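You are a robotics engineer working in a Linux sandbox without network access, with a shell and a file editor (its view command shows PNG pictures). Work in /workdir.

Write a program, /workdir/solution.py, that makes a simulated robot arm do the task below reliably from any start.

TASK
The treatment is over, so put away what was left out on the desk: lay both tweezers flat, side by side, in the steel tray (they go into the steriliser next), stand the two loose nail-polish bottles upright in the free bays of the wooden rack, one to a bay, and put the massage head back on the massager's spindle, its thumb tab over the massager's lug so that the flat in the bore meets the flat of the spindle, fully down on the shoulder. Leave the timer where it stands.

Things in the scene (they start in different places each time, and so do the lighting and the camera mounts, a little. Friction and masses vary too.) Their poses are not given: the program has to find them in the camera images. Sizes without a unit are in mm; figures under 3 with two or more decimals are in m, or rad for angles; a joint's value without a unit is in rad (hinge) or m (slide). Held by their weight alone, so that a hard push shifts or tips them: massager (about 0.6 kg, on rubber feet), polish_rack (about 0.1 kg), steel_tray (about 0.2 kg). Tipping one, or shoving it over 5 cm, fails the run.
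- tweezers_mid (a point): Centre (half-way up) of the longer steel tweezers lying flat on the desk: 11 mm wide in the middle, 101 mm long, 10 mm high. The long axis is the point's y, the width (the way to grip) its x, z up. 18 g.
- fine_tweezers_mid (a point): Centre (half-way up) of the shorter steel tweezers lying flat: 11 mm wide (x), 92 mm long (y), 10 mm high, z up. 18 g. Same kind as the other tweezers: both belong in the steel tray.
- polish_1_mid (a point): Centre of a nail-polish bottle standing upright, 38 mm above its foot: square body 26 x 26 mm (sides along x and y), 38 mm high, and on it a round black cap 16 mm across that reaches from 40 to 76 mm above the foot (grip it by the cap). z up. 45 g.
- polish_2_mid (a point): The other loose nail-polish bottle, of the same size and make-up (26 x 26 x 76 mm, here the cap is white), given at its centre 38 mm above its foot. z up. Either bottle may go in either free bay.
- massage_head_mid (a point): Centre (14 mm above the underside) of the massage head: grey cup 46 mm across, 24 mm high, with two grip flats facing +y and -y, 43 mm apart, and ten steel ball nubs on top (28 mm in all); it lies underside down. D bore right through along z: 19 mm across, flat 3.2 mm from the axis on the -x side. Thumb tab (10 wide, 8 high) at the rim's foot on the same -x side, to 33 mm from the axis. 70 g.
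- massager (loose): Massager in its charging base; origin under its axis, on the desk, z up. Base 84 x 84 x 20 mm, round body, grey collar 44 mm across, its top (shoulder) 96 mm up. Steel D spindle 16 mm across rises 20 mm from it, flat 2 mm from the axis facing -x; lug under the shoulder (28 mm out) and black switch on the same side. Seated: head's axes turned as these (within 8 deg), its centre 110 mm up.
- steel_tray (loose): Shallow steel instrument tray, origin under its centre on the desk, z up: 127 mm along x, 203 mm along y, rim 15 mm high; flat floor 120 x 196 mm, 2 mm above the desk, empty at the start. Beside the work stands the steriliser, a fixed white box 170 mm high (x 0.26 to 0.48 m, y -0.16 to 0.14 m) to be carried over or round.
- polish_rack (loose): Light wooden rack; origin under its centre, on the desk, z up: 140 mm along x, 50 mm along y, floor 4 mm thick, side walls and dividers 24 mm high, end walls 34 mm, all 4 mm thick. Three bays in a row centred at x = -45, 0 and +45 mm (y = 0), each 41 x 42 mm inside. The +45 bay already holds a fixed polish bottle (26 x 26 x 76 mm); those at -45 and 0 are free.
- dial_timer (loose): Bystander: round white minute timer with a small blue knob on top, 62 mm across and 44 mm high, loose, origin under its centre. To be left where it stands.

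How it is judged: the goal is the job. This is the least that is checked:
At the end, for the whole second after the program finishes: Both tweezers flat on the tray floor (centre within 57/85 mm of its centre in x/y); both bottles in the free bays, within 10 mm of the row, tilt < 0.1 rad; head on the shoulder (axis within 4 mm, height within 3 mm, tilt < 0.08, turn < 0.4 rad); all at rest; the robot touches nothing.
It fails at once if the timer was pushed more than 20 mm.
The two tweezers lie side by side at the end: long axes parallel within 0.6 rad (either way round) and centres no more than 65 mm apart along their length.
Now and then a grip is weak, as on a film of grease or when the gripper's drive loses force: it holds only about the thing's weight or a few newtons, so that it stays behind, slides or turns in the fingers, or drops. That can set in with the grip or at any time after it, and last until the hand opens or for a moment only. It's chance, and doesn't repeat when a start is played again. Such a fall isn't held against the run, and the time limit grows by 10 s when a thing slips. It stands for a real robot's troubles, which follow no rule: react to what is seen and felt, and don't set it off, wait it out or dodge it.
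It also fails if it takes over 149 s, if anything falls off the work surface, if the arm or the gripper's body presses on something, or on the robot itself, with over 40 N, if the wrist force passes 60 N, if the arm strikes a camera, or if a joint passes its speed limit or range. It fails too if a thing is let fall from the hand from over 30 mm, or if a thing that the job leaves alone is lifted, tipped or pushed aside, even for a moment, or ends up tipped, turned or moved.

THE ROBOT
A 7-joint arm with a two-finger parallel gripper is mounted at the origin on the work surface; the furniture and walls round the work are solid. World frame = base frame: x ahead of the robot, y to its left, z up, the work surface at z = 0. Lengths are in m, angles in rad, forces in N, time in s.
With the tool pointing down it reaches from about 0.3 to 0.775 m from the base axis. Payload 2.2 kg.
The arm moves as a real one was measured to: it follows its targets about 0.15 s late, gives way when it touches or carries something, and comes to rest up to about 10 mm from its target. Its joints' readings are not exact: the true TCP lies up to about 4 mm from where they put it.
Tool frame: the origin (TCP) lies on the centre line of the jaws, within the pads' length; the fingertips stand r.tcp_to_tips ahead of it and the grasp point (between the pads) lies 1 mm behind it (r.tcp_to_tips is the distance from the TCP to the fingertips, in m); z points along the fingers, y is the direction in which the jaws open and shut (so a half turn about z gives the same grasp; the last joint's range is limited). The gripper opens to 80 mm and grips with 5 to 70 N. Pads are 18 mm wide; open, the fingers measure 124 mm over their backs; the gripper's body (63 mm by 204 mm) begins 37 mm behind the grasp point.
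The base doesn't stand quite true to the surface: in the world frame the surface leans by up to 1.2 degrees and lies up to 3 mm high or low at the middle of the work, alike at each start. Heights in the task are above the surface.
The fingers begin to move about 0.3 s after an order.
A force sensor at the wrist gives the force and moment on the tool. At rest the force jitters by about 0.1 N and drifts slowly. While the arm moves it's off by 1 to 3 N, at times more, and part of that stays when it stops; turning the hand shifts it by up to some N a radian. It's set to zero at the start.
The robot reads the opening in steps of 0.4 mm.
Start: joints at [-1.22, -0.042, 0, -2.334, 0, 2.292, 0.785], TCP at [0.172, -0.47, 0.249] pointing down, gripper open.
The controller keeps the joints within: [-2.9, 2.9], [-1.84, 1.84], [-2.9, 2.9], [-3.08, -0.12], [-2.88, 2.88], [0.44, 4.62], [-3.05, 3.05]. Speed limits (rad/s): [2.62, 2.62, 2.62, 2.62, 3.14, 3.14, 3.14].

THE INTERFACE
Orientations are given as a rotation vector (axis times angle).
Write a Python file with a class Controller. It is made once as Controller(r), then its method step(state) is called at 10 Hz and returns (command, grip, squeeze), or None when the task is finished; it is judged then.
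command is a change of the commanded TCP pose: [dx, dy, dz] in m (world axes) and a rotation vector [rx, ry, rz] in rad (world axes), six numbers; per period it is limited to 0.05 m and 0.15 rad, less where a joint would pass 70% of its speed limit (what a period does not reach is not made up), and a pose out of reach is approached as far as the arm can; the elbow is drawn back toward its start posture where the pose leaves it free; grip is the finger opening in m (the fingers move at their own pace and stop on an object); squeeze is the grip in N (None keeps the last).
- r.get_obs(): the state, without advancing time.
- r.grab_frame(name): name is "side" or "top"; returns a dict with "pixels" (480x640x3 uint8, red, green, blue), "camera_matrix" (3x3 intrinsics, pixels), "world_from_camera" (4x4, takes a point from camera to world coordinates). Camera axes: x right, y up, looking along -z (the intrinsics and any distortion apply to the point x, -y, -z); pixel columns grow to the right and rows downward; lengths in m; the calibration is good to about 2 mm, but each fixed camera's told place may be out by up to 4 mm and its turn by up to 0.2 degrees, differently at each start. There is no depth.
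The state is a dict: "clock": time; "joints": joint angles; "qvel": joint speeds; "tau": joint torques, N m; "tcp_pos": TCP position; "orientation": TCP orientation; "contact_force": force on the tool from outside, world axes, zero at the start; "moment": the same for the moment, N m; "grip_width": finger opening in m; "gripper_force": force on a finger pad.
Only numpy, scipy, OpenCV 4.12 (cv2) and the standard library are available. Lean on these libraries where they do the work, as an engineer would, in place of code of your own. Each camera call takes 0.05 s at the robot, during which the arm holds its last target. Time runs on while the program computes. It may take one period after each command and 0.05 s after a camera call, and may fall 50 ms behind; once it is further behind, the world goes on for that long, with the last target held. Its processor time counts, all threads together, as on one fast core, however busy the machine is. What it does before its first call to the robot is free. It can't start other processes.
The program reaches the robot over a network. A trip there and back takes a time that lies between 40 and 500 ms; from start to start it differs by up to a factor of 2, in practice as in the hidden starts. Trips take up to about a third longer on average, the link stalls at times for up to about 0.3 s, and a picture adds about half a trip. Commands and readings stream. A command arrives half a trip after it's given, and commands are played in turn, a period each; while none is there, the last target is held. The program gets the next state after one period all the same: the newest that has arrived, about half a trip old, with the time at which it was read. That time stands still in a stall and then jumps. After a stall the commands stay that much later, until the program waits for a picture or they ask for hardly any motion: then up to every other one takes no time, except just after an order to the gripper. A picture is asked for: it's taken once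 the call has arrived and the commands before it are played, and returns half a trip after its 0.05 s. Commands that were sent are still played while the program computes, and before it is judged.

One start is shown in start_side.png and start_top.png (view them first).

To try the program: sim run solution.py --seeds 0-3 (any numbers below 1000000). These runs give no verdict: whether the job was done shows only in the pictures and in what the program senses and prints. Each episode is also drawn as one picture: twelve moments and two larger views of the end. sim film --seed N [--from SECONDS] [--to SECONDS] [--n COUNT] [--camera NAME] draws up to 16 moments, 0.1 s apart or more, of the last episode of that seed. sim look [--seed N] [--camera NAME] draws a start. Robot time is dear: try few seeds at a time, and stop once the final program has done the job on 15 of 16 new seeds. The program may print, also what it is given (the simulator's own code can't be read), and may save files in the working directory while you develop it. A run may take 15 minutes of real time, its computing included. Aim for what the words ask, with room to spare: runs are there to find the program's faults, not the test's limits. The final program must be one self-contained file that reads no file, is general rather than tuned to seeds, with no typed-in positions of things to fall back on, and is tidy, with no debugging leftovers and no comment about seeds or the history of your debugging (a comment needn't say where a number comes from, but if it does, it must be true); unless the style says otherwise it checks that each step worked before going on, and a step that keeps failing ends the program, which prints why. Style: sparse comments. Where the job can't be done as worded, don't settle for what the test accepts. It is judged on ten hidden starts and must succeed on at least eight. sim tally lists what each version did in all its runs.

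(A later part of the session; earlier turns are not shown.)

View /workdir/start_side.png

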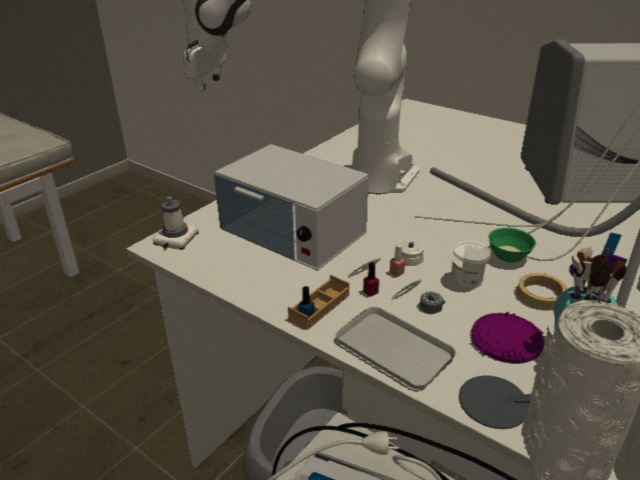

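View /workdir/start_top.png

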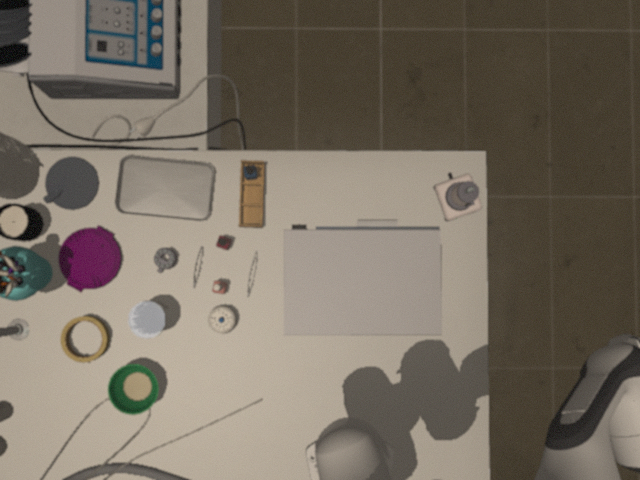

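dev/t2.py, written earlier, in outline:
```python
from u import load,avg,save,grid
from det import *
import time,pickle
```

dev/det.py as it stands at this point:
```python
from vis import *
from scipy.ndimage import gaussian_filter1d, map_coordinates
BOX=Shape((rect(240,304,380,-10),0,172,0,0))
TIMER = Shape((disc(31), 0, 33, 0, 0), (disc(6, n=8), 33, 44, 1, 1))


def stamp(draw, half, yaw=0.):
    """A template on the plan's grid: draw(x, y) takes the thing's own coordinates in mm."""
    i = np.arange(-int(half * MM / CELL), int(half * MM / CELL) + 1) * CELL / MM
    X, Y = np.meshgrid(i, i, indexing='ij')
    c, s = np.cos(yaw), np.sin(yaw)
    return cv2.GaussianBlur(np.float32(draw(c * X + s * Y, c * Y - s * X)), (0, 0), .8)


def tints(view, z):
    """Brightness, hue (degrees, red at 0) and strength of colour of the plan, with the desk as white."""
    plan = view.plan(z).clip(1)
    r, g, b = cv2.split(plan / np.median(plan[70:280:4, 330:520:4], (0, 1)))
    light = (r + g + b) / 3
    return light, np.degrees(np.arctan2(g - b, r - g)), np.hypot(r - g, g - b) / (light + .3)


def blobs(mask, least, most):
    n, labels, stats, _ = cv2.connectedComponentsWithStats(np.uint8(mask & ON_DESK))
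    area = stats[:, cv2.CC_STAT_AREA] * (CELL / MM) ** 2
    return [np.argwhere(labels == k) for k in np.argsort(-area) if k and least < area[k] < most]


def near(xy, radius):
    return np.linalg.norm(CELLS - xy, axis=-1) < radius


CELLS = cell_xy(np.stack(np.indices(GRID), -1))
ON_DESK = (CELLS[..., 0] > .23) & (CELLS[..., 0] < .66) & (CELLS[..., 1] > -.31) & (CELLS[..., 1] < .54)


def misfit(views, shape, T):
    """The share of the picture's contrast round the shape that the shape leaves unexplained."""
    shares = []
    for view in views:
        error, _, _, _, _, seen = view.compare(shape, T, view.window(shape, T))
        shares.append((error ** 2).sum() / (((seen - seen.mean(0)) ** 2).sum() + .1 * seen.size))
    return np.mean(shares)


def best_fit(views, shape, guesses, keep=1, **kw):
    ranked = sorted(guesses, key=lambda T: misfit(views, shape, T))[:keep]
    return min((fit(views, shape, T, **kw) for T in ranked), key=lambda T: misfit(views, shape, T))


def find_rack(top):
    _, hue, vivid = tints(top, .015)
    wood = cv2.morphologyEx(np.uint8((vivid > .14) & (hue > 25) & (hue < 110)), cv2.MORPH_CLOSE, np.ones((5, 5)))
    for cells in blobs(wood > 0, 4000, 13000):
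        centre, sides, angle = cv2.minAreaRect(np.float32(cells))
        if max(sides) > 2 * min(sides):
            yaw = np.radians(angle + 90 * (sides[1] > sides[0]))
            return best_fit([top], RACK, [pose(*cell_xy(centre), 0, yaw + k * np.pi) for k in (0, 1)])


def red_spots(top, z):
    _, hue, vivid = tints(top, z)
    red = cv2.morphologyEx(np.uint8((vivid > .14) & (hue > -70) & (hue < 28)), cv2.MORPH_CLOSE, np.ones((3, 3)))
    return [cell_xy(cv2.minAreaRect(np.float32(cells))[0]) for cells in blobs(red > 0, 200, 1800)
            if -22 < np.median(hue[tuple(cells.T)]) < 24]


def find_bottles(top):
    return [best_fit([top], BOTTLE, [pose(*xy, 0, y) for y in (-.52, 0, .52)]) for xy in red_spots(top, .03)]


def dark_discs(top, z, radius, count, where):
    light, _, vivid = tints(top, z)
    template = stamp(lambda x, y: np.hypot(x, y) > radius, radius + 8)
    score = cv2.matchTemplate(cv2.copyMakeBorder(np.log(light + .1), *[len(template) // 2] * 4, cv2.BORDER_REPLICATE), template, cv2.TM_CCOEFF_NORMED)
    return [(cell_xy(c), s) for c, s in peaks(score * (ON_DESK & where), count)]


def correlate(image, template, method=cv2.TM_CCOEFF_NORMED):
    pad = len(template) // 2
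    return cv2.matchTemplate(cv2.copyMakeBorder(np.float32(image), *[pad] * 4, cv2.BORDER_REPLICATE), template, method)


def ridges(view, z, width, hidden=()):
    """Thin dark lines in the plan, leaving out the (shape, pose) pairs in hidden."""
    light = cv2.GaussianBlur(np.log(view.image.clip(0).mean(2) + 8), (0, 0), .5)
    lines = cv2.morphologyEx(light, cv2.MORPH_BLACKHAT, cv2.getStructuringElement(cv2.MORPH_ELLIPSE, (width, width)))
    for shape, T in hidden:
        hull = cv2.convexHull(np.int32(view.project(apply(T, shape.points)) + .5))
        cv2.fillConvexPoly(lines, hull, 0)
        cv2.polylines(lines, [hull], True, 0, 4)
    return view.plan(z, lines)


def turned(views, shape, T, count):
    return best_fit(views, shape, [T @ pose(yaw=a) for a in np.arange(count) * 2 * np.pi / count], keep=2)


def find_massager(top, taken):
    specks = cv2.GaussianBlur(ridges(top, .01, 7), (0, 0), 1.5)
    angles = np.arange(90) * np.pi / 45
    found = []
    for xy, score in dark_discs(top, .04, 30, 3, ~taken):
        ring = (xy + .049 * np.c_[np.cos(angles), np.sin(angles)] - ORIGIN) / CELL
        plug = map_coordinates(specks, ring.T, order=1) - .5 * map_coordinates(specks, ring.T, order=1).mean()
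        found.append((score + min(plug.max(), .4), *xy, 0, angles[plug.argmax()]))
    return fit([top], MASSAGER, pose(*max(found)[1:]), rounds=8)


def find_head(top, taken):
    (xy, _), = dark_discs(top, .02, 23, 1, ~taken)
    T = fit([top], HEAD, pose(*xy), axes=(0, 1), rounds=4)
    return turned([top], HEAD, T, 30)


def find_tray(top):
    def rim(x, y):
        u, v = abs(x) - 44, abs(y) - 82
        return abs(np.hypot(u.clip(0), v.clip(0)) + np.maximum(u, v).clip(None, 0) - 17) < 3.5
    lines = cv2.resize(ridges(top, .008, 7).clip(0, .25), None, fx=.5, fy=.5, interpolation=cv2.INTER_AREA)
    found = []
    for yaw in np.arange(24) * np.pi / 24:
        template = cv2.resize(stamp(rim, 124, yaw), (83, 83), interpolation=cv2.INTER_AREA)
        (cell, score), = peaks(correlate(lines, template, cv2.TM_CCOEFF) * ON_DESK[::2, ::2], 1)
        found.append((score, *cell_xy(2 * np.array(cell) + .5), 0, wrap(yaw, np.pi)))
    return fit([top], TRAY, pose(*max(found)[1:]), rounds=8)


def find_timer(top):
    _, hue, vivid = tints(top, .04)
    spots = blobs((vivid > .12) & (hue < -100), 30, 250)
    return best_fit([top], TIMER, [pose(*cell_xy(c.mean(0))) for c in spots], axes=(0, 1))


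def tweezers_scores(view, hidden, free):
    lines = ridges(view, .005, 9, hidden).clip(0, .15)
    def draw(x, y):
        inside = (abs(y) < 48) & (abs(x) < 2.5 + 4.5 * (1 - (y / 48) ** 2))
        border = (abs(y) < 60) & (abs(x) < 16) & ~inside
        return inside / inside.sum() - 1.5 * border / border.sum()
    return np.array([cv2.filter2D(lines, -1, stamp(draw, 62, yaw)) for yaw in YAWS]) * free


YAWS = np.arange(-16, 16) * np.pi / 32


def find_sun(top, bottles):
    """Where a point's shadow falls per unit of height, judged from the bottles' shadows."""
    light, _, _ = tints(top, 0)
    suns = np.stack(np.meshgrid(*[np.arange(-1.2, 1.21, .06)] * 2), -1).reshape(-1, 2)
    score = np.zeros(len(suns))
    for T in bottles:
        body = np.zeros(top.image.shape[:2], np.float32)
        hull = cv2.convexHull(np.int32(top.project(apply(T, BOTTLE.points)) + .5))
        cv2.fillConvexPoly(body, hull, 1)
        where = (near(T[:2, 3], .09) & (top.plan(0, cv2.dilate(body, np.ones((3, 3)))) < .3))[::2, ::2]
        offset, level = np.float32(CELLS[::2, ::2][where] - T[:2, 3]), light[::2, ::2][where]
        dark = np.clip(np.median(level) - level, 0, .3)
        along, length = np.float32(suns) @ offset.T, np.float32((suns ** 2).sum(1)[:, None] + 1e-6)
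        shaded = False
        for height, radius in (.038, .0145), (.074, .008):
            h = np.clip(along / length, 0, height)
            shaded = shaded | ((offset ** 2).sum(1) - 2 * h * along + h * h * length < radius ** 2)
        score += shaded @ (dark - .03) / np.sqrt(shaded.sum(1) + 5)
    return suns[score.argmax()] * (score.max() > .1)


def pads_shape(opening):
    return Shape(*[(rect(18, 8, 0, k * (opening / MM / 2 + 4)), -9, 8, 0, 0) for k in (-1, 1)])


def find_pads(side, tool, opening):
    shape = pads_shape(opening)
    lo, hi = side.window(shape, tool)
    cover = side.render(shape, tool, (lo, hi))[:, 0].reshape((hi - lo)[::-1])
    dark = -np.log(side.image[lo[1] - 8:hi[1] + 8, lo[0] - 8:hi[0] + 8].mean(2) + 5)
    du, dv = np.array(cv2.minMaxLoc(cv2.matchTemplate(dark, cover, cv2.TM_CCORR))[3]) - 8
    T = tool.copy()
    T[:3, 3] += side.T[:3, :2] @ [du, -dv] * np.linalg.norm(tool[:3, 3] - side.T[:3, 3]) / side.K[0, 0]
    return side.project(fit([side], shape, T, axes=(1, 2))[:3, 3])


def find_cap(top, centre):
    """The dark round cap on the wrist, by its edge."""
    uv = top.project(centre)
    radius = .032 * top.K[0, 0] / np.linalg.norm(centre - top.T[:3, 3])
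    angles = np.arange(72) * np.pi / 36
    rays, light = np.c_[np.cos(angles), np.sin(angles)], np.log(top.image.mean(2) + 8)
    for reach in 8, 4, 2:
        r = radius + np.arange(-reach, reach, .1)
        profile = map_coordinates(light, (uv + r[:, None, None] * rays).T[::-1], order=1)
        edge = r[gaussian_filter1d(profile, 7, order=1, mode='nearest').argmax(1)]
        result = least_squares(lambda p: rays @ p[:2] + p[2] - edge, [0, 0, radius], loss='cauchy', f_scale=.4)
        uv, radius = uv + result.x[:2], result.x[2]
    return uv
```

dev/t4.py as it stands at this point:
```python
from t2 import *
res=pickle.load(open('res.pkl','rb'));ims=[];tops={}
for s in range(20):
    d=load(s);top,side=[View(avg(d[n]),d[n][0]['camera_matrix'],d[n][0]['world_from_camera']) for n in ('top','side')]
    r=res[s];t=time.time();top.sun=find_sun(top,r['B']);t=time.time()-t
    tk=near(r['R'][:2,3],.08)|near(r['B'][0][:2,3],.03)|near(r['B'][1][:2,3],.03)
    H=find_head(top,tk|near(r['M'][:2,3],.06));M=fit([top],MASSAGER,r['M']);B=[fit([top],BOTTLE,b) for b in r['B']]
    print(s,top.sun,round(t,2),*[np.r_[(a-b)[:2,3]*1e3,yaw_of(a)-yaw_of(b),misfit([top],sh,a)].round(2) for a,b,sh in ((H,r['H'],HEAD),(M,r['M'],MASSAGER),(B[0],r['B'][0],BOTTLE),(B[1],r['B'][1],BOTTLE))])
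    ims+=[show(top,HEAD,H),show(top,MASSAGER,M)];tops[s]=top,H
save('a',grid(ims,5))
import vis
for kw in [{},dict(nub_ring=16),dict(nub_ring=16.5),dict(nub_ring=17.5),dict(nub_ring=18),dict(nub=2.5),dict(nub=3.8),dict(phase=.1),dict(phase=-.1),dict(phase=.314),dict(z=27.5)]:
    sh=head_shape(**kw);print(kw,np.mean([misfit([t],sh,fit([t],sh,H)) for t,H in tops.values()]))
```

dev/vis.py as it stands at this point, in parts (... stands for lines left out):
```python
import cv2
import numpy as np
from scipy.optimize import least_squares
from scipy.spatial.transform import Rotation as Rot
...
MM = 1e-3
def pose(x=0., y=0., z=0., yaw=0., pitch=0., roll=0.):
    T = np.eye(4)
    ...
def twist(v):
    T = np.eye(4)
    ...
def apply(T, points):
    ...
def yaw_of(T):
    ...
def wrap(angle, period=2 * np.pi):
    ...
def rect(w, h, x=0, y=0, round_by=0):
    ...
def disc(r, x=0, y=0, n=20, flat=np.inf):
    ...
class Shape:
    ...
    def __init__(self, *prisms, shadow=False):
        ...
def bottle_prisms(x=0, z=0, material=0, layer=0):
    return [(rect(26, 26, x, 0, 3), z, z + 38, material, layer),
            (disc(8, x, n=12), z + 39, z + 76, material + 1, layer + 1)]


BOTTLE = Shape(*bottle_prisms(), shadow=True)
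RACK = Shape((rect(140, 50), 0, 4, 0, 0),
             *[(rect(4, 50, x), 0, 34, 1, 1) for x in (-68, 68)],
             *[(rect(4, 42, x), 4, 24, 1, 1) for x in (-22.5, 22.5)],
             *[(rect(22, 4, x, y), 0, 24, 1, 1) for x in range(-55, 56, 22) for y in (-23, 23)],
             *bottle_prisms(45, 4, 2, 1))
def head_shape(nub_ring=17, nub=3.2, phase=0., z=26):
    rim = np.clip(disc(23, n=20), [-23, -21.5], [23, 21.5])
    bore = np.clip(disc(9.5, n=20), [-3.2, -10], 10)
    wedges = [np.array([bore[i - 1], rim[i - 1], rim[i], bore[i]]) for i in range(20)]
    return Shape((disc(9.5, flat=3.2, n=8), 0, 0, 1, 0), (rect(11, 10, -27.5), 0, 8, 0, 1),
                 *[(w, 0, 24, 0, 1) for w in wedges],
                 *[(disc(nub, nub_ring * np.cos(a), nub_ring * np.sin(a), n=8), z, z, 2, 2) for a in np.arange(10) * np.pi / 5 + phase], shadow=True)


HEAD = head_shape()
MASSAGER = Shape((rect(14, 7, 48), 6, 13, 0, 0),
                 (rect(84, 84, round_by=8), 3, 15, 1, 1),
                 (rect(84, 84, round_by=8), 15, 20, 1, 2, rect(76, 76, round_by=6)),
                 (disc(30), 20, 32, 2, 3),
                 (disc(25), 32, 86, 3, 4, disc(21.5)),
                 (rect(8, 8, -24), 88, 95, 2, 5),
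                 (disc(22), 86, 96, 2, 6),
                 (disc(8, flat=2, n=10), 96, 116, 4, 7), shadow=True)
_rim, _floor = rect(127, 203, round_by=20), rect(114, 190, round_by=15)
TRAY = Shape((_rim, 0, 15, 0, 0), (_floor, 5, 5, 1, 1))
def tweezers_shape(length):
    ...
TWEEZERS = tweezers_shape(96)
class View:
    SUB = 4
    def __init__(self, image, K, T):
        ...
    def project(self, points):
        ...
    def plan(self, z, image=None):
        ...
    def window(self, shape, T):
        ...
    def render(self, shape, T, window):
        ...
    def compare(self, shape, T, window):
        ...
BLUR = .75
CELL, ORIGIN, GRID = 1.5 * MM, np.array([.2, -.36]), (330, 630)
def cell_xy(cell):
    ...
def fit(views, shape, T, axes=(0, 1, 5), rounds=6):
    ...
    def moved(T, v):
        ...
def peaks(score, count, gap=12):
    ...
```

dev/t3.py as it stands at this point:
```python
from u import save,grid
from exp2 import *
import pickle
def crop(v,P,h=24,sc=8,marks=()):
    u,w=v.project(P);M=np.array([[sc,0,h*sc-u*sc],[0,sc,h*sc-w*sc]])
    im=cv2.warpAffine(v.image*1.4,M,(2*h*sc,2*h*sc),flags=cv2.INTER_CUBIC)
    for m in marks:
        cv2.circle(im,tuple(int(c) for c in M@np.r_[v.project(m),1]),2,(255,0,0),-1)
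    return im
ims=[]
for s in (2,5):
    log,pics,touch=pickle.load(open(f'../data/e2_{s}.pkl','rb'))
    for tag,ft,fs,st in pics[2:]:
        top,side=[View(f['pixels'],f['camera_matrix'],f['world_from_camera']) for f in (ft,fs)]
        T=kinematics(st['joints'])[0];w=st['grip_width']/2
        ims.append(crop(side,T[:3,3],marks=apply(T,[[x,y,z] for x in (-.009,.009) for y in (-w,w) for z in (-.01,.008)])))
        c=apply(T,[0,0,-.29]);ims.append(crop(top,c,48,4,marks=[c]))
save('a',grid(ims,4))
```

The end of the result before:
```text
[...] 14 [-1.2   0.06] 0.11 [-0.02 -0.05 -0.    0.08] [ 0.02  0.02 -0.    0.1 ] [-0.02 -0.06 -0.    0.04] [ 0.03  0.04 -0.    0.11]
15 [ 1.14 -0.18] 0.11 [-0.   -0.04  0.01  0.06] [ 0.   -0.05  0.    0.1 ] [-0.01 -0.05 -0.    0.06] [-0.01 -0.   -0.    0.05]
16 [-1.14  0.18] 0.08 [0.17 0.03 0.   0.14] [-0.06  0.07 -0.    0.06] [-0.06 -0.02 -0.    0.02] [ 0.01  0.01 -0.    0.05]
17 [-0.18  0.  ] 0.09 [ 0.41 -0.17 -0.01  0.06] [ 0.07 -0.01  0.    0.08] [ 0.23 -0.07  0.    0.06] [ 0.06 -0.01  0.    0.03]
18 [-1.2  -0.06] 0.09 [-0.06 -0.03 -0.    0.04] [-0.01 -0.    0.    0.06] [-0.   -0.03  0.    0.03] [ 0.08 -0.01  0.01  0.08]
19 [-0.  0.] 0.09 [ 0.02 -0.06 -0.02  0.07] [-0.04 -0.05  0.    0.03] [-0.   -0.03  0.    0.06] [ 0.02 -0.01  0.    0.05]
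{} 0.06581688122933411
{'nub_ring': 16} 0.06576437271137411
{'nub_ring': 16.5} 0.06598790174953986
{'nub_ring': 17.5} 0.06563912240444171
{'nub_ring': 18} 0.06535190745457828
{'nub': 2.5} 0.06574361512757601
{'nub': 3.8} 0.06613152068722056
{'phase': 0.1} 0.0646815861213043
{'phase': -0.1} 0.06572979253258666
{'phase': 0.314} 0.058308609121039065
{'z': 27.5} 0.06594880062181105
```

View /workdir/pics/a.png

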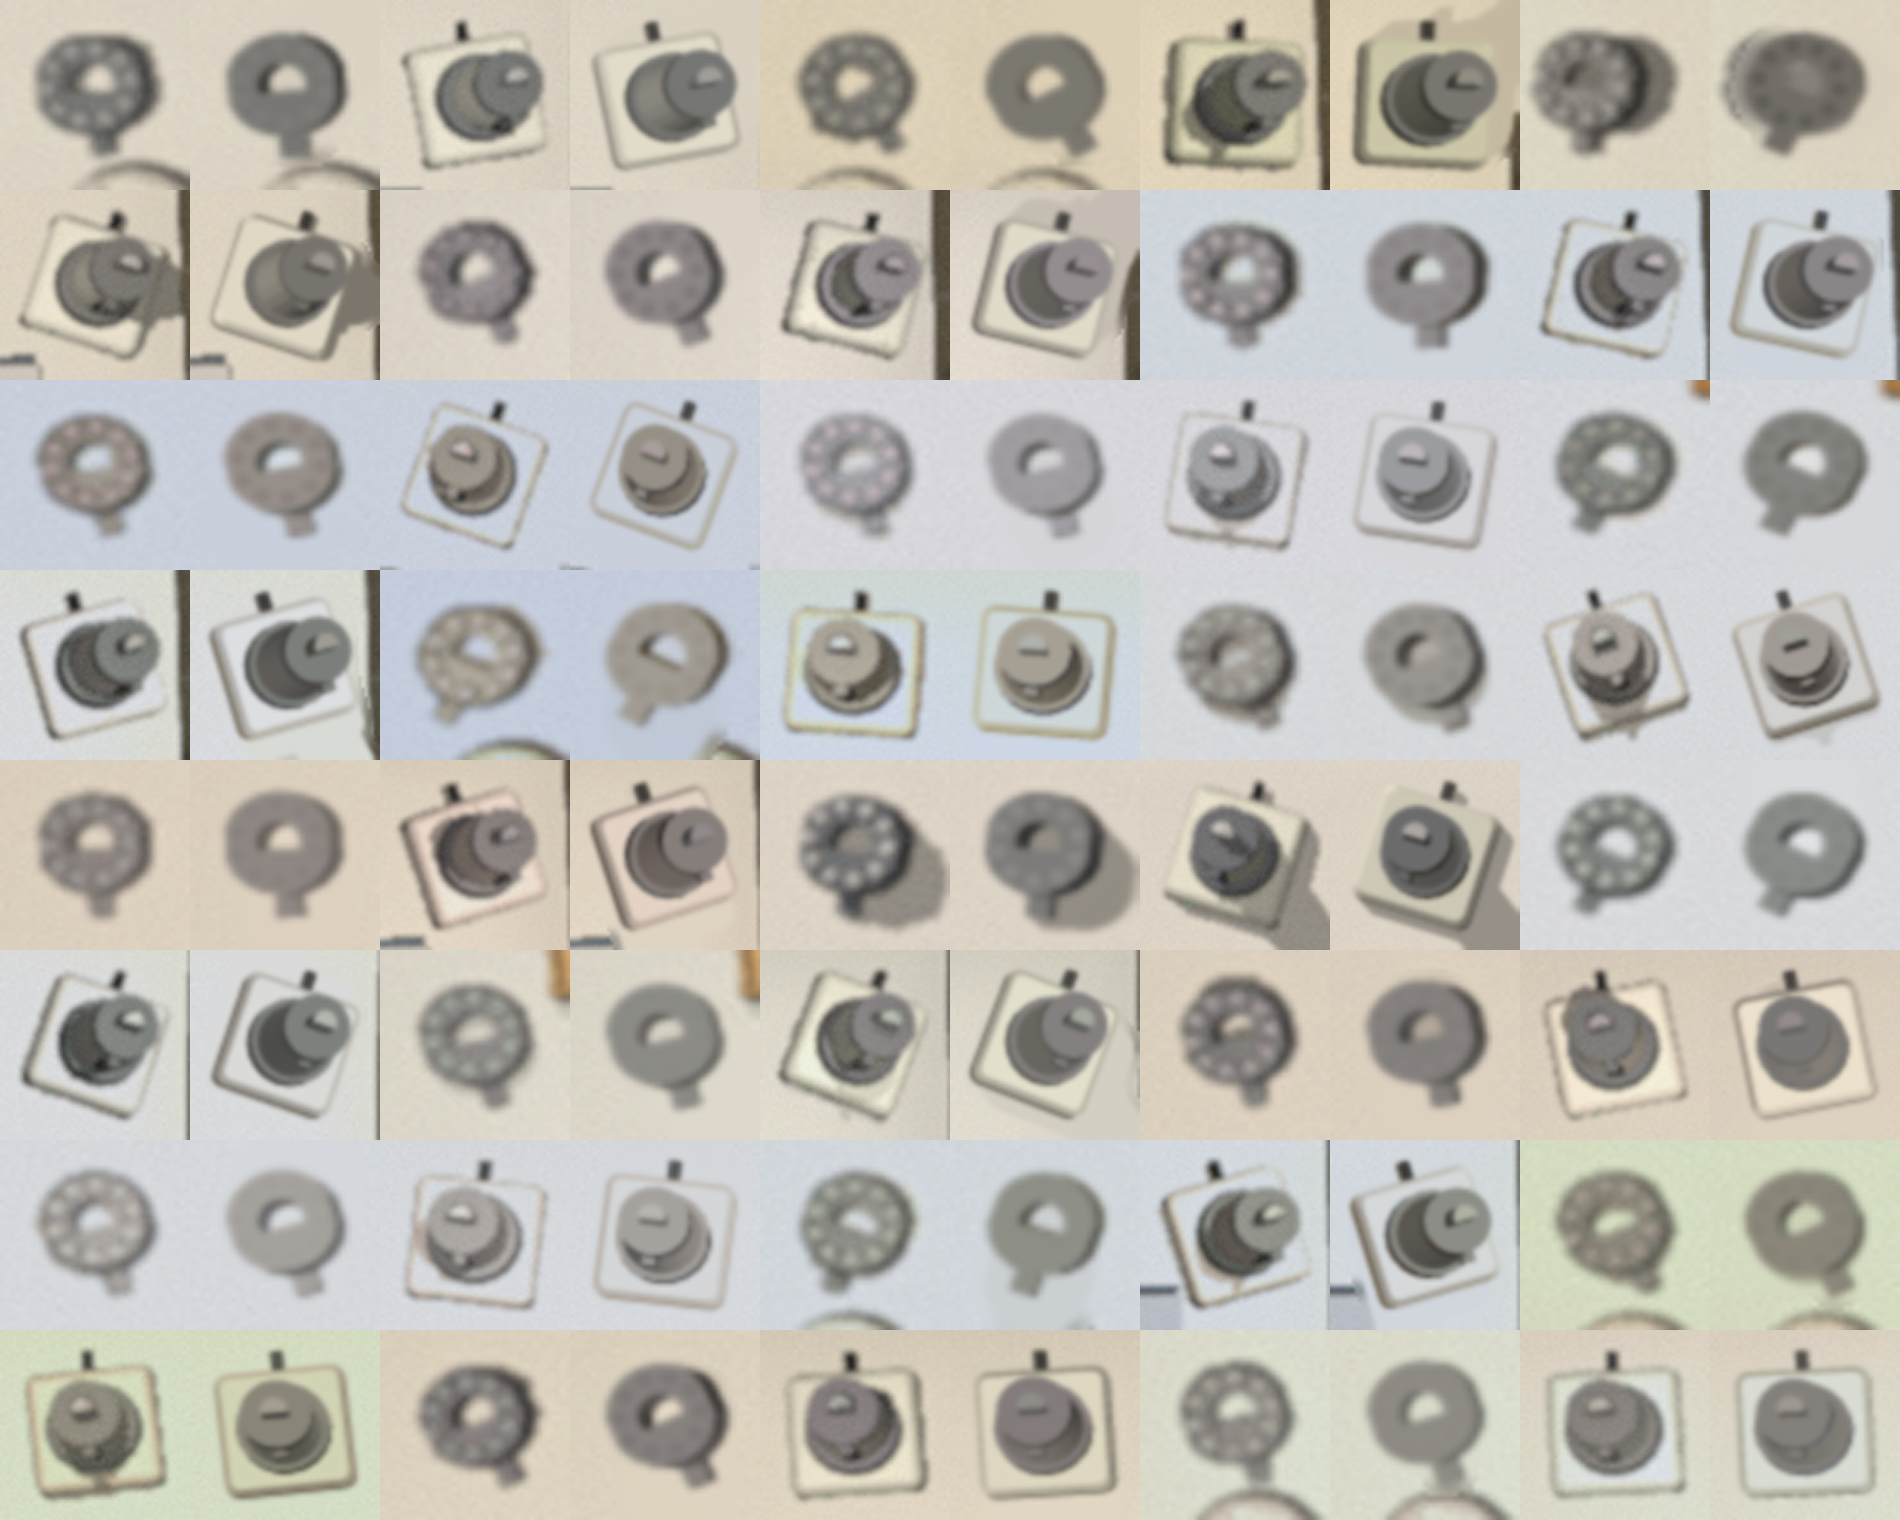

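```bash
cd /workdir/dev; python3 - <<'E'
s=open('vis.py').read()
s=s.replace("phase=0.,","phase=np.pi/10,")
open('vis.py','w').write(s)
s=open('det.py').read()
s=s.replace("score += shaded @ (dark - .03) / np.sqrt(shaded.sum(1) + 5)","score += shaded @ (dark - .14)").replace("* (score.max() > .1)","* (score.max() > .3)")
a=s.index('def find_head');b=s.index('def find_tray')
s=s[:a]+'''def find_head(top, taken):
    light = np.log(top.plan(.026).clip(0).mean(2) + 8)
    detail = cv2.GaussianBlur(light, (0, 0), 1) - cv2.GaussianBlur(light, (0, 0), 2.5)
    nubs = lambda x, y: -np.cos(10 * np.arctan2(y, x)) * (abs(np.hypot(x, y) - 17) < 3)
    wave = sum(k * cv2.filter2D(detail, -1, stamp(nubs, 22, yaw)) for k, yaw in ((1, 0), (1j, np.pi / 20)))
    (xy, _), = dark_discs(top, .02, 23, 1, ~taken)
    (cell, strength), = peaks(abs(wave) * near(xy, .01), 1)
    print(round(strength,2),(cell_xy(cell)-xy)*1e3,end=' ')
    guesses = [pose(*cell_xy(cell), 0, (np.angle(wave[cell]) + 2 * np.pi * k) / 10) for k in range(-5, 5)]
    return best_fit([top], HEAD, guesses, keep=2)


'''+s[b:]
open('det.py','w').write(s)
s=open('t4.py').read()
s=s.replace("dict(phase=.1),dict(phase=-.1),dict(phase=.314)","dict(phase=.28),dict(phase=.35)")
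open('t4.py','w').write(s)
E
OMP_NUM_THREADS=1 python3 t4.py
```

```text
4.33 [0.  4.5] 0 [ 0.   -0.18] 0.18 [0.07 1.1  0.03 0.06] [ 0.04 -0.02  0.    0.05] [-0.07  0.1   0.02  0.05] [ 0.22  1.03 -0.07  0.07]
3.25 [1.5 1.5] 1 [-0.  0.] 0.09 [ 0.18 -0.22 -0.03  0.05] [ 0.04 -0.06 -0.    0.12] [-0.16 -0.42  0.02  0.06] [-0.01  0.01  0.    0.14]
3.41 [1.5 7.5] 2 [-0.06 -0.54] 0.09 [ 1.6  10.97  0.27  0.07] [0.29 0.75 0.01 0.13] [-0.09 -0.2   0.06  0.06] [ 0.29 -0.09 -0.09  0.11]
1.66 [-6.  -7.5] 3 [-0. -0.] 0.09 [-0.8  -6.42 -0.17  0.19] [-0.02  0.07  0.    0.08] [-0.1  -0.12 -0.    0.03] [ 0.01  0.02 -0.    0.06]
4.83 [0.  4.5] 4 [-0. -0.] 0.13 [-0.03  0.    0.01  0.05] [-0.01  0.03 -0.    0.05] [ 0.15 -0.17 -0.03  0.05] [ 0.06 -0.   -0.01  0.05]
2.96 [1.5 3. ] 5 [-0. -0.] 0.08 [-0.14 -0.13  0.    0.04] [0.06 0.05 0.   0.06] [-0.02 -0.6  -0.01  0.04] [ 0.01  0.07 -0.    0.11]
3.43 [3. 3.] 6 [-0. -0.] 0.08 [-0.01 -0.12  0.    0.05] [0.09 0.01 0.   0.07] [-0.07 -0.44  0.    0.07] [-0.01  0.02 -0.    0.1 ]
3.05 [1.5 1.5] 7 [-0. -0.] 0.08 [-0.08 -0.08 -0.    0.04] [-0.    0.02 -0.    0.04] [-0.01 -0.07 -0.    0.07] [-0.    0.02  0.    0.05]
2.84 [-1.5  3. ] 8 [ 0. -0.] 0.09 [-0.02 -0.13 -0.02  0.09] [ 0.02 -0.01  0.    0.1 ] [ 0.01 -0.09 -0.01  0.07] [-0.01  0.    0.01  0.05]
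2.94 [3.  4.5] 9 [-0.24  0.  ] 0.09 [ 0.64  0.2  -0.    0.05] [ 0.18  0.04 -0.    0.13] [ 0.01  0.02 -0.01  0.03] [-0.08 -0.11 -0.01  0.1 ]
2.89 [0.  1.5] 10 [-0. -0.] 0.08 [-0.07 -0.19 -0.    0.04] [ 0.01  0.   -0.    0.09] [ 0.03  0.01 -0.    0.02] [ 0.    0.09 -0.    0.08]
6.8 [4.5 6. ] 11 [-0.72 -0.66] 0.08 [1.5  2.2  0.03 0.08] [ 0.98  0.45 -0.    0.12] [-0.2   0.08  0.02  0.04] [ 0.51 -0.13 -0.04  0.07]
5.44 [1.5 1.5] 12 [ 0. -0.] 0.1 [-0.1  -0.18  0.01  0.04] [-0.02  0.01 -0.    0.05] [-0.   -0.07  0.    0.04] [0.   0.   0.   0.04]
3.25 [1.5 1.5] 13 [-0. -0.] 0.08 [-0.12 -0.16  0.    0.04] [-0.01 -0.05  0.    0.05] [ 0.02 -0.03 -0.    0.02] [0.04 0.01 0.   0.03]
4.92 [-1.5  3. ] 14 [0.24 0.18] 0.08 [-0.73 -0.17 -0.    0.08] [0.04 0.01 0.   0.11] [-0.81 -0.69 -0.03  0.03] [-0.43 -0.43 -0.01  0.12]
3.22 [1.5 1.5] 15 [-0. -0.] 0.09 [-0.06 -0.28  0.    0.07] [ 0.06 -0.03  0.    0.12] [-0.07 -0.04 -0.01  0.08] [-0.01 -0.   -0.    0.06]
3.93 [1.5 1.5] 16 [-0. -0.] 0.1 [ 0.25 -0.49 -0.03  0.07] [-0.01  0.02 -0.    0.06] [-0.04 -0.03 -0.    0.03] [ 0.04  0.02 -0.    0.06]
2.98 [1.5 3. ] 17 [-0.12 -0.06] 0.1 [0.27 0.19 0.   0.05] [0.04 0.01 0.   0.07] [-0.06  0.46 -0.01  0.06] [-0.02  0.06  0.    0.03]
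2.89 [0.  4.5] 18 [-0. -0.] 0.09 [-0.02 -0.02  0.01  0.06] [-0.06 -0.03 -0.    0.06] [-0.   -0.03  0.    0.04] [0.08 0.   0.01 0.09]
3.58 [-1.5  1.5] 19 [-0. -0.] 0.09 [-0.11 -0.25 -0.02  0.06] [-0.04 -0.05  0.    0.03] [-0.   -0.03  0.    0.06] [ 0.02 -0.01  0.    0.05]
{} 0.06417267241954813
{'nub_ring': 16} 0.061901454289376004
{'nub_ring': 16.5} 0.06259174736031144
{'nub_ring': 17.5} 0.06602508443421726
{'nub_ring': 18} 0.06806805823147558
{'nub': 2.5} 0.06304663855133882
{'nub': 3.8} 0.06535959785024834
{'phase': 0.28} 0.0646585254514308
{'phase': 0.35} 0.06488057057822996
{'z': 27.5} 0.06362228445624016
```

```bash
cd /workdir/dev; python3 - <<'E'
s=open('vis.py').read()
s=s.replace("nub_ring=17, nub=3.2,","nub_ring=16, nub=2.7,").replace("z=26)","z=27)")
open('vis.py','w').write(s)
s=open('det.py').read()
s=s.replace("np.hypot(x, y) - 17","np.hypot(x, y) - 16")
a=s.index('    print(round(strength');b=s.index('def find_tray')
s=s[:a]+'''    by_nubs = [pose(*cell_xy(cell), 0, (np.angle(wave[cell]) + 2 * np.pi * k) / 10) for k in range(10)]
    centred = fit([top], HEAD, pose(*xy), axes=(0, 1), rounds=3)
    by_outline = [centred @ pose(yaw=k * np.pi / 10) for k in range(20)]
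    return min((best_fit([top], HEAD, g) for g in (by_nubs, by_outline)), key=lambda T: misfit([top], HEAD, T))


'''+s[b:]
open('det.py','w').write(s)
s=open('t4.py').read()
a=s.index('for kw in');b=s.index('    sh=head')
s=s[:a]+"for kw in [{},dict(nub_ring=15),dict(nub_ring=15.5),dict(nub_ring=16.5),dict(nub=2.2),dict(nub=3.2)]:\n"+s[b:]
open('t4.py','w').write(s)
E
OMP_NUM_THREADS=1 python3 t4.py | cut -c1-60
cat > ba.py <<'E'
from det import *
from collections import deque
exec(open('arm.py').read())
from t2 import show,save,grid
import pickle
np.set_printoptions(precision=2,suppress=True,linewidth=200)
D=[];ims=[]
for s in (2,3,5,6,9):
    log,pics,touch=pickle.load(open(f'../data/e2_{s}.pkl','rb'))
    mk=lambda fs:View(np.mean([f['pixels'] for f in fs],0),fs[0]['camera_matrix'],fs[0]['world_from_camera'])
    top,side=mk([p[1] for p in pics[:2]]),mk([p[2] for p in pics[:2]])
    marks=[]
    for _,ft,fs,st in pics[2:]:
        T=kinematics(st['joints'])[0]
        marks.append((st['joints'],find_cap(mk([ft]),apply(T,[0,0,-.265])),find_pads(mk([fs]),T,st['grip_width'])))
        print(s,marks[-1][1]-top.project(apply(T,[0,0,-.265])),marks[-1][2]-side.project(T[:3,3]))
    Rk=find_rack(top);B=find_bottles(top);top.sun=side.sun=find_sun(top,B);tk=near(Rk[:2,3],.08)|near(B[0][:2,3],.03)|near(B[1][:2,3],.03)
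    M=find_massager(top,tk);H=find_head(top,tk|near(M[:2,3],.06));B=[fit([top],BOTTLE,b) for b in B]
    s2=View(side.image,side.K.copy(),side.T);s2.sun=side.sun;s2.K[:2,2]+=marks[1][2]-side.project(kinematics(marks[1][0])[0][:3,3])
    dtop=marks[1][1]-top.project(apply(kinematics(marks[1][0])[0],[0,0,-.265]));dxy=np.array([dtop[1],dtop[0],0])*1.2/638
    objs=[]
    for sh,T,h in ((RACK,Rk,.02),(MASSAGER,M,.07),(HEAD,H,.018),(BOTTLE,B[0],.03),(BOTTLE,B[1],.03)):
        U=T.copy();U[:3,3]+=dxy;U[2,3]=-.0076*U[1,3]
        U2=fit([s2],sh,U,axes=(1,2),rounds=10);ims.append(show(s2,sh,U2))
        objs.append((h,T[:2,3],top.project(apply(T,[0,0,h])),s2.project(apply(U2,[0,0,h]))))
    D.append((top,side,marks,objs,[(h,st['joints']) for _,h,st in touch]))
save('a',grid(ims,5))
pickle.dump(D,open('ba.pkl','wb'))
E
OMP_NUM_THREADS=1 python3 ba.py
cat > ba2.py <<'E'
from det import *
from collections import deque
exec(open('arm.py').read())
import pickle
np.set_printoptions(precision=2,suppress=True,linewidth=200)
D=pickle.load(open('ba.pkl','rb'))
def res(x,js,verbose=False):
    dq=x[:7]*js*1e-3;cap=-.265+x[7]*1e-3;pad=x[8]*1e-3;pl=x[9:12]*1e-3;r=[x[:7],x[7:9]/[10,1.5],x[12:14]/1.]
    z=lambda p:pl[0]+pl[1]*p[0]+pl[2]*p[1]
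    n=np.array([-pl[1],-pl[2],1])
    for k,(top,side,marks,objs,touch) in enumerate(D):
        y=x[14+22*k:36+22*k];r.append(y[:12])
        V=[View(0,v.K,v.T@twist(y[6*i:6*i+6]*([.002]*3+[.0016]*3))) for i,v in enumerate((top,side))]
        e=[];o=[]
        for q,c,p in marks:
            T=kinematics(q+dq)[0];Z=T[:3,2];c6=kinematics(np.r_[q[:6]+dq[:6],0])[0]
            e.append(np.r_[V[0].project(apply(c6,[x[12]*1e-3,x[13]*1e-3,cap]))-c,V[1].project(apply(T,[0,0,pad]))-p])
        for j,(h,xy,a,b) in enumerate(objs):
            p=xy+y[12+2*j:14+2*j]*1e-3;P=np.r_[p,z(p)]+h*n;o.append(np.r_[V[0].project(P)-a,V[1].project(P)-b])
        r+= [np.ravel(e)/.25,np.ravel(o)/.3]
        t=[]
        for h,q in touch:
            p=kinematics(q+dq)[0][:3,3];t.append(p[2]-.008-h-z(p))
        r.append(np.array(t)/.0003)
        if verbose: print(y[:12]);print(np.c_[np.vstack([e,np.zeros(4)]),o],np.array(t)*1e3)
    return np.concatenate(r)
for js in (1e-3,3):
    s=least_squares(res,np.zeros(14+22*len(D)),args=(js,),loss='soft_l1');print(js,s.cost,s.x[:7]*js,s.x[7:14]);
res(s.x,js,True)
for q,_,_ in D[0][2]: print(kinematics(q)[0][:3,3],difference(kinematics(q+s.x[:7]*3e-3)[0],kinematics(q)[0])*1e3)
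E
OMP_NUM_THREADS=1 python3 ba2.py
```

View /workdir/pics/a.png

```text
0 [ 0.   -0.18] 0.18 [0.08 0.96 0.02 0.05] [ 0.04 -0.02  0. 
1 [-0.  0.] 0.11 [ 0.13 -0.33 -0.02  0.05] [ 0.04 -0.06 -0. 
2 [-0.06 -0.54] 0.1 [ 1.32 10.45  2.39  0.14] [0.29 0.75 0.0
3 [-0. -0.] 0.1 [ 0.02 -0.14 -0.02  0.06] [-0.02  0.07  0.  
4 [-0. -0.] 0.1 [-0.04 -0.1   0.    0.05] [-0.01  0.03 -0.  
5 [-0. -0.] 0.1 [-0.22 -0.27 -0.    0.04] [0.06 0.05 0.   0.
6 [-0. -0.] 0.11 [-0.06 -0.28  0.    0.05] [0.09 0.01 0.   0
7 [-0. -0.] 0.14 [-0.16 -0.24 -0.01  0.03] [-0.    0.02 -0. 
8 [ 0. -0.] 0.11 [-0.13 -0.15 -0.03  0.08] [ 0.02 -0.01  0. 
9 [-0.24  0.  ] 0.1 [ 0.48  0.06 -0.    0.05] [ 0.18  0.04 -
10 [-0. -0.] 0.11 [-0.09 -0.25  0.    0.04] [ 0.01  0.   -0.
11 [-0.72 -0.66] 0.11 [1.33 1.77 0.02 0.09] [ 0.98  0.45 -0.
12 [ 0. -0.] 0.11 [-0.24 -0.28  0.01  0.04] [-0.02  0.01 -0.
13 [-0. -0.] 0.1 [-0.18 -0.31 -0.    0.03] [-0.01 -0.05  0. 
14 [0.24 0.18] 0.11 [-0.75 -0.29 -0.    0.08] [0.04 0.01 0. 
15 [-0. -0.] 0.13 [-0.13 -0.46 -0.01  0.06] [ 0.06 -0.03  0.
16 [-0. -0.] 0.12 [ 0.15 -0.54 -0.02  0.06] [-0.01  0.02 -0.
17 [-0.12 -0.06] 0.11 [ 0.27  0.17 -0.    0.05] [0.04 0.01 0
18 [-0. -0.] 0.12 [-0.05 -0.05  0.01  0.06] [-0.06 -0.03 -0.
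19 [-0. -0.] 0.12 [-0.08 -0.58 -0.03  0.05] [-0.04 -0.05  0.
{} 0.05706825989714431
{'nub_ring': 15} 0.06025873814686331
{'nub_ring': 15.5} 0.057628943994781835
{'nub_ring': 16.5} 0.05703963439701918
{'nub': 2.2} 0.056647025420584626
{'nub': 3.2} 0.05728479309594834
2 [ 3.2 -4.1] [-0.12  4.25]
2 [ 0.06 -2.76] [-0.33  3.62]
2 [-3.25 -3.51] [-0.11  4.53]
2 [-4.08 -1.1 ] [-0.43  2.87]
3 [ 5.74 -2.76] [ 1.32 -0.68]
3 [ 2.09 -1.04] [ 1.53 -1.57]
3 [-1.27 -1.29] [ 1.28 -0.26]
3 [-1.84  0.84] [1.11 0.09]
5 [ 2.68 -1.24] [0.12 0.34]
5 [ 0.26 -0.39] [-0.22 -0.74]
5 [-2.15 -1.11] [-0.09 -1.04]
5 [-2.98  0.59] [-0.27 -0.88]
6 [ 4.64 -2.95] [2.2  1.63]
6 [ 1.16 -1.2 ] [2.09 1.13]
6 [-2.31 -1.54] [2.23 1.47]
6 [-2.85  0.72] [2.07 0.92]
9 [ 2.68 -5.45] [-0.47  2.55]
9 [-0.72 -4.51] [-0.84  1.52]
9 [-3.28 -5.27] [-0.55  1.9 ]
9 [-4.26 -3.23] [-0.87  1.74]
0.001 59.6178409493217 [-0.  0.  0. -0.  0. -0. -0.] [-16.9   -1.19   1.6   -3.29  -7.67   1.81  -0.02]
3 47.53054688068059 [-5.17  5.41  6.15 -0.62 -0.68  0.3  -0.  ] [-20.33  -1.53   0.84  -7.64  -9.11   0.46  -0.89]
[ 0.01 -0.64 -0.29 -0.61 -0.35  0.77  0.22  2.46  0.18  1.08 -0.32 -1.41]
[[ 0.06  0.03  0.   -0.19 -0.15  0.14 -0.22  0.02]
 [-0.04 -0.1   0.06  0.08  0.02 -0.02  0.03  0.  ]
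 [-0.25  0.17 -0.06 -0.51  0.23 -0.07  0.23  0.04]
 [ 0.2  -0.08  0.03  0.53 -0.2   0.1  -0.27 -0.01]
 [ 0.    0.    0.    0.    0.14 -0.11  0.19 -0.02]] [-0.01  0.01 -0.02]
[-0.46  0.08 -0.47  0.    1.13 -0.4  -0.62 -0.29 -0.54 -0.69  0.23  2.15]
[[-0.1   0.12  0.15 -0.07 -0.04  0.02 -0.04 -0.02]
 [ 0.17 -0.08 -0.12  0.83  0.04  0.06 -0.02  0.18]
 [-0.19 -0.04 -0.03  0.08  0.11 -0.06  0.12 -0.  ]
 [ 0.13 -0.02  0.02 -0.44 -0.32  0.17 -0.5  -0.01]
 [ 0.    0.    0.    0.    0.07 -0.14  0.16 -0.13]] [ 0.03 -0.04 -0.01]
[ 0.25  0.16  1.7   0.53  0.32  1.37  0.41 -1.13  0.    0.18  0.01 -0.99]
[[ 0.17 -0.03 -0.08 -0.33 -0.07 -0.01 -0.06 -0.14]
 [-0.08 -0.09  0.12  0.31  0.07  0.02  0.04  0.1 ]
 [-0.13  0.09  0.03  0.46  0.1  -0.09  0.14 -0.03]
 [ 0.18  0.09  0.02  0.02 -0.36  0.05 -0.3  -0.1 ]
 [ 0.    0.    0.    0.   -0.05 -0.09  0.01 -0.24]] [0.02 0.03 0.02]
[-0.24  0.   -0.54  0.17  0.61 -0.72 -0.77  0.34 -0.24  0.57  1.1  -0.16]
[[-0.06  0.17  0.   -0.13 -0.    0.05 -0.04  0.07]
 [ 0.08 -0.1  -0.01  0.06  0.09 -0.03  0.09  0.04]
 [-0.14  0.04  0.02 -0.05  0.07 -0.05  0.08 -0.01]
 [ 0.12 -0.07 -0.06  0.13 -0.24  0.16 -0.35  0.07]
 [ 0.    0.    0.    0.    0.01 -0.18  0.11 -0.37]] [ 0.03 -0.05  0.04]
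[ 0.41 -1.24  0.38 -1.39 -0.33  1.52  0.42  0.74  0.33  0.77 -0.49 -1.85]
[[-0.04  0.06 -0.09 -0.15 -0.04 -0.09  0.03 -0.27]
 [ 0.17 -0.05  0.14  0.38  0.02 -0.1   0.07 -0.11]
 [-0.35  0.01 -0.05 -0.03  0.12  0.03  0.07  0.13]
 [ 0.07 -0.02  0.03 -0.37 -0.14  0.17 -0.25  0.1 ]
 [ 0.    0.    0.    0.    0.14  0.1   0.04  0.52]] [ 0.01  0.03 -0.02]
[ 0.5  -0.2   0.22] [-0.49  0.9  -3.01  3.24  4.6   1.42]
[ 0.43 -0.    0.22] [-0.84  0.3  -2.6  -0.4   5.91  1.32]
[0.52 0.32 0.16] [-1.34  0.03 -3.44 -0.99  5.93  1.  ]
[0.38 0.33 0.14] [-1.42 -0.3  -2.86 -2.85  4.99  1.46]
```

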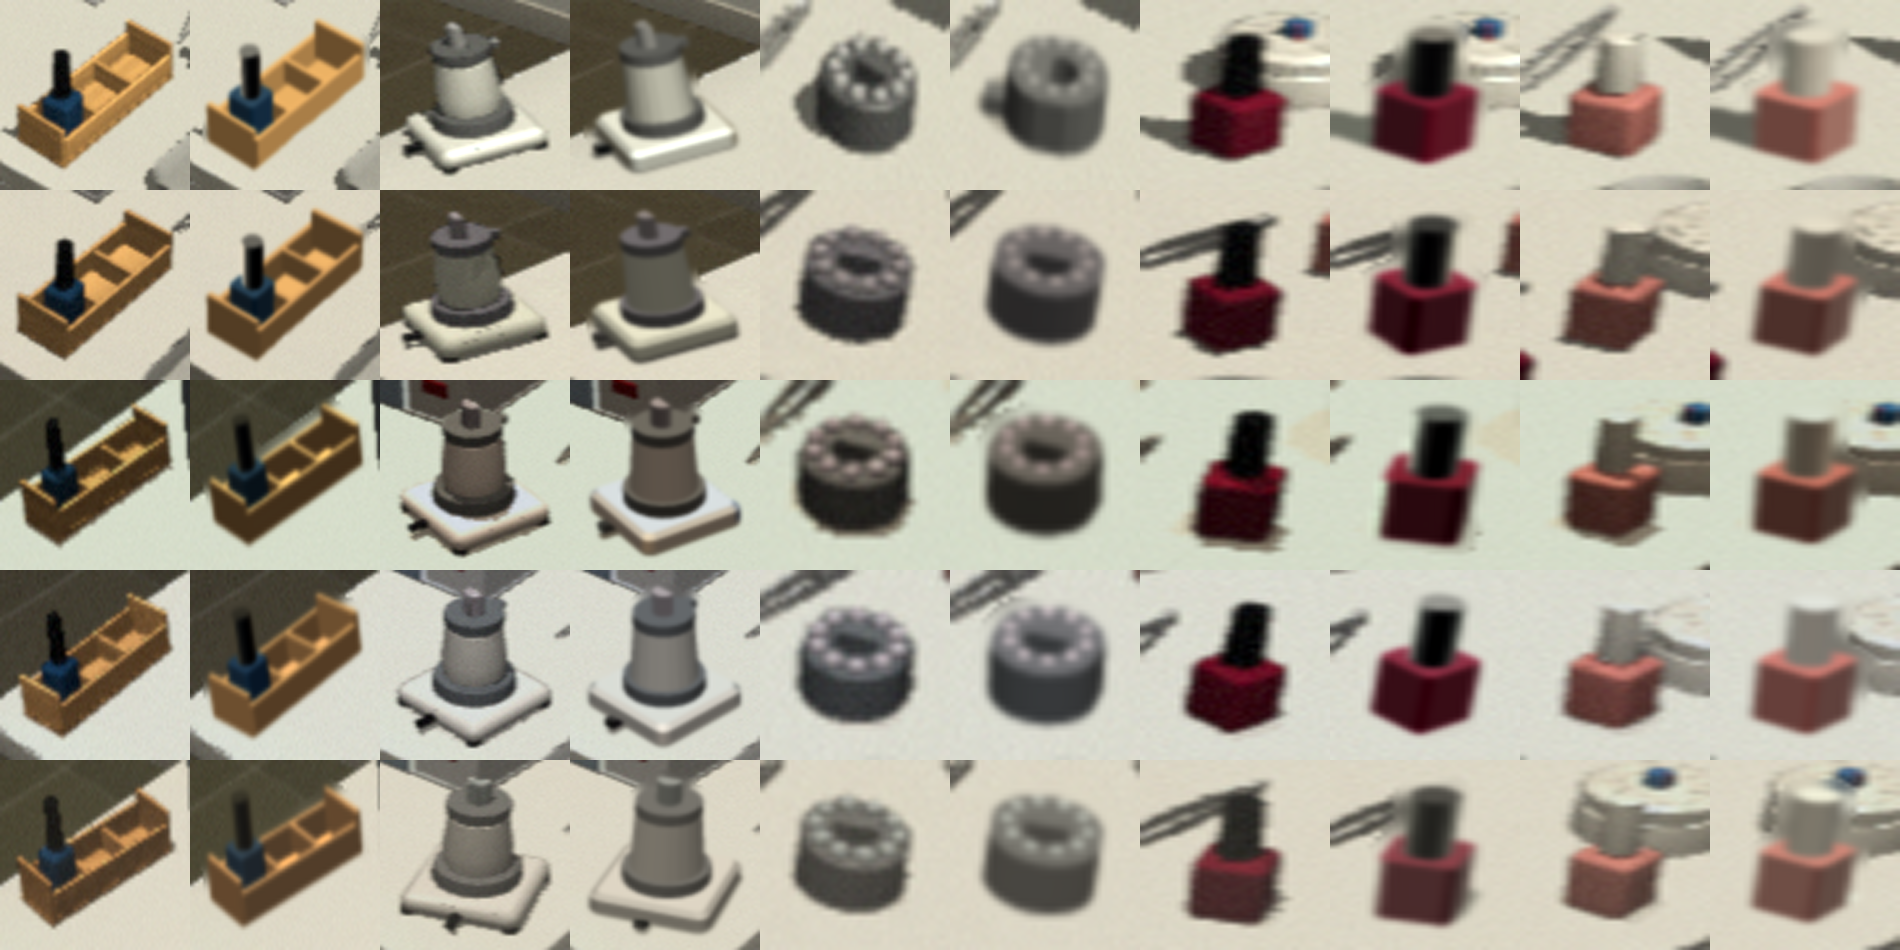

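```bash
cd /workdir/dev; cat > ba3.py <<'E'
exec(open('ba2.py').read().split('def res')[0])
def solve(d,use):
    top,side,marks,objs,touch=d
    pl=np.array([1.6,-3.29,-7.67])*1e-3;z=lambda p:pl[0]+pl[1]*p[0]+pl[2]*p[1];n=np.array([-pl[1],-pl[2],1])
    def res(y):
        V=[View(0,v.K,v.T@twist(y[6*i:6*i+6]*([.002]*3+[.0018]*3))) for i,v in enumerate((top,side))];e=[];o=[]
        for q,c,p in [marks[i] for i in use]:
            T=kinematics(q)[0];c6=kinematics(np.r_[q[:6],0])[0]
            e.append(np.r_[V[0].project(apply(c6,[.0018,0,-.2819]))-c,V[1].project(apply(T,[0,0,-.0012]))-p]/[.2,.2,.15,.45])
        for j,(h,xy,a,b) in enumerate(objs):
            p=xy+y[12+2*j:14+2*j]*1e-3;P=np.r_[p,z(p)]+h*n;o.append(np.r_[V[0].project(P)-a,V[1].project(P)-b])
        return np.r_[y[:12],np.ravel(e),np.ravel(o)/.3]
    return least_squares(res,np.zeros(22),loss='soft_l1').x[12:]
for use in ([1],[0,1],[1,3],[0,3],[]):
    print(use);print(np.array([solve(d,use)-solve(d,[0,1,2,3]) for d in D]))
E
OMP_NUM_THREADS=1 python3 ba3.py
```

```text
[1]
[[ 0.04  0.03 -0.14  0.13  0.17 -0.14  0.15 -0.07  0.11 -0.06]
 [ 0.04 -0.49  0.13 -0.56  0.06 -0.58  0.08 -0.5   0.09 -0.57]
 [-0.65  0.4  -0.23 -0.54  0.02 -0.61  0.31 -0.88  0.3  -0.51]
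 [-0.08 -0.25 -0.33 -0.24 -0.39 -0.34 -0.47 -0.38 -0.39 -0.41]
 [-0.4  -0.09  0.1  -0.54  0.73 -0.6   0.49 -0.47  0.52 -0.48]]
[0, 1]
[[ 0.04 -0.1  -0.19 -0.08  0.2  -0.19  0.13 -0.15  0.11 -0.15]
 [-0.09 -0.76 -0.16 -0.25  0.17 -0.93  0.09 -0.78  0.2  -0.79]
 [-0.38 -0.35 -0.09 -0.54  0.02 -0.54  0.19 -0.64  0.14 -0.46]
 [-0.32 -0.23 -0.39 -0.47 -0.32 -0.51 -0.27 -0.61 -0.24 -0.52]
 [-0.07 -0.16  0.03 -0.63  0.48 -0.73  0.34 -0.61  0.39 -0.64]]
[1, 3]
[[ 0.19  0.37  0.01  0.31  0.29  0.22  0.24  0.21  0.23  0.25]
 [ 0.02 -0.04  0.14 -0.41 -0.07  0.    0.03 -0.07 -0.05 -0.09]
 [-0.36  0.49 -0.26  0.1  -0.21  0.07 -0.14 -0.06 -0.11  0.08]
 [ 0.03 -0.11  0.08  0.03  0.08  0.03  0.1   0.04  0.07 -0.  ]
 [-0.46 -0.05 -0.26  0.01 -0.11  0.04 -0.13  0.05 -0.18  0.03]]
[0, 3]
[[ 0.16  0.19 -0.08  0.03  0.28  0.15  0.19  0.1   0.2   0.12]
 [-0.3  -0.22 -0.37 -0.25 -0.16 -0.16 -0.19 -0.22 -0.19 -0.15]
 [-0.35 -0.33 -0.31 -0.31 -0.31 -0.27 -0.25 -0.29 -0.28 -0.23]
 [-0.25 -0.18 -0.07 -0.12  0.01 -0.08  0.11 -0.1   0.04 -0.05]
 [-0.18 -0.17 -0.14 -0.14 -0.05 -0.07 -0.08 -0.11 -0.05 -0.06]]
[]
[[ 2.15  0.91  1.96  1.23  2.34  0.6   2.36  0.77  2.26  0.79]
 [-1.11 -0.19 -1.   -0.23 -1.08 -0.14 -1.07 -0.17 -1.09 -0.17]
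 [-0.85  1.32 -0.5   0.24 -0.26  0.18  0.02 -0.13  0.03  0.28]
 [-1.11  2.08 -1.18  1.81 -1.24  1.78 -1.29  1.75 -1.24  1.75]
 [ 3.25  1.76  3.68  0.99  4.42  0.64  4.13  0.92  4.28  0.88]]
```

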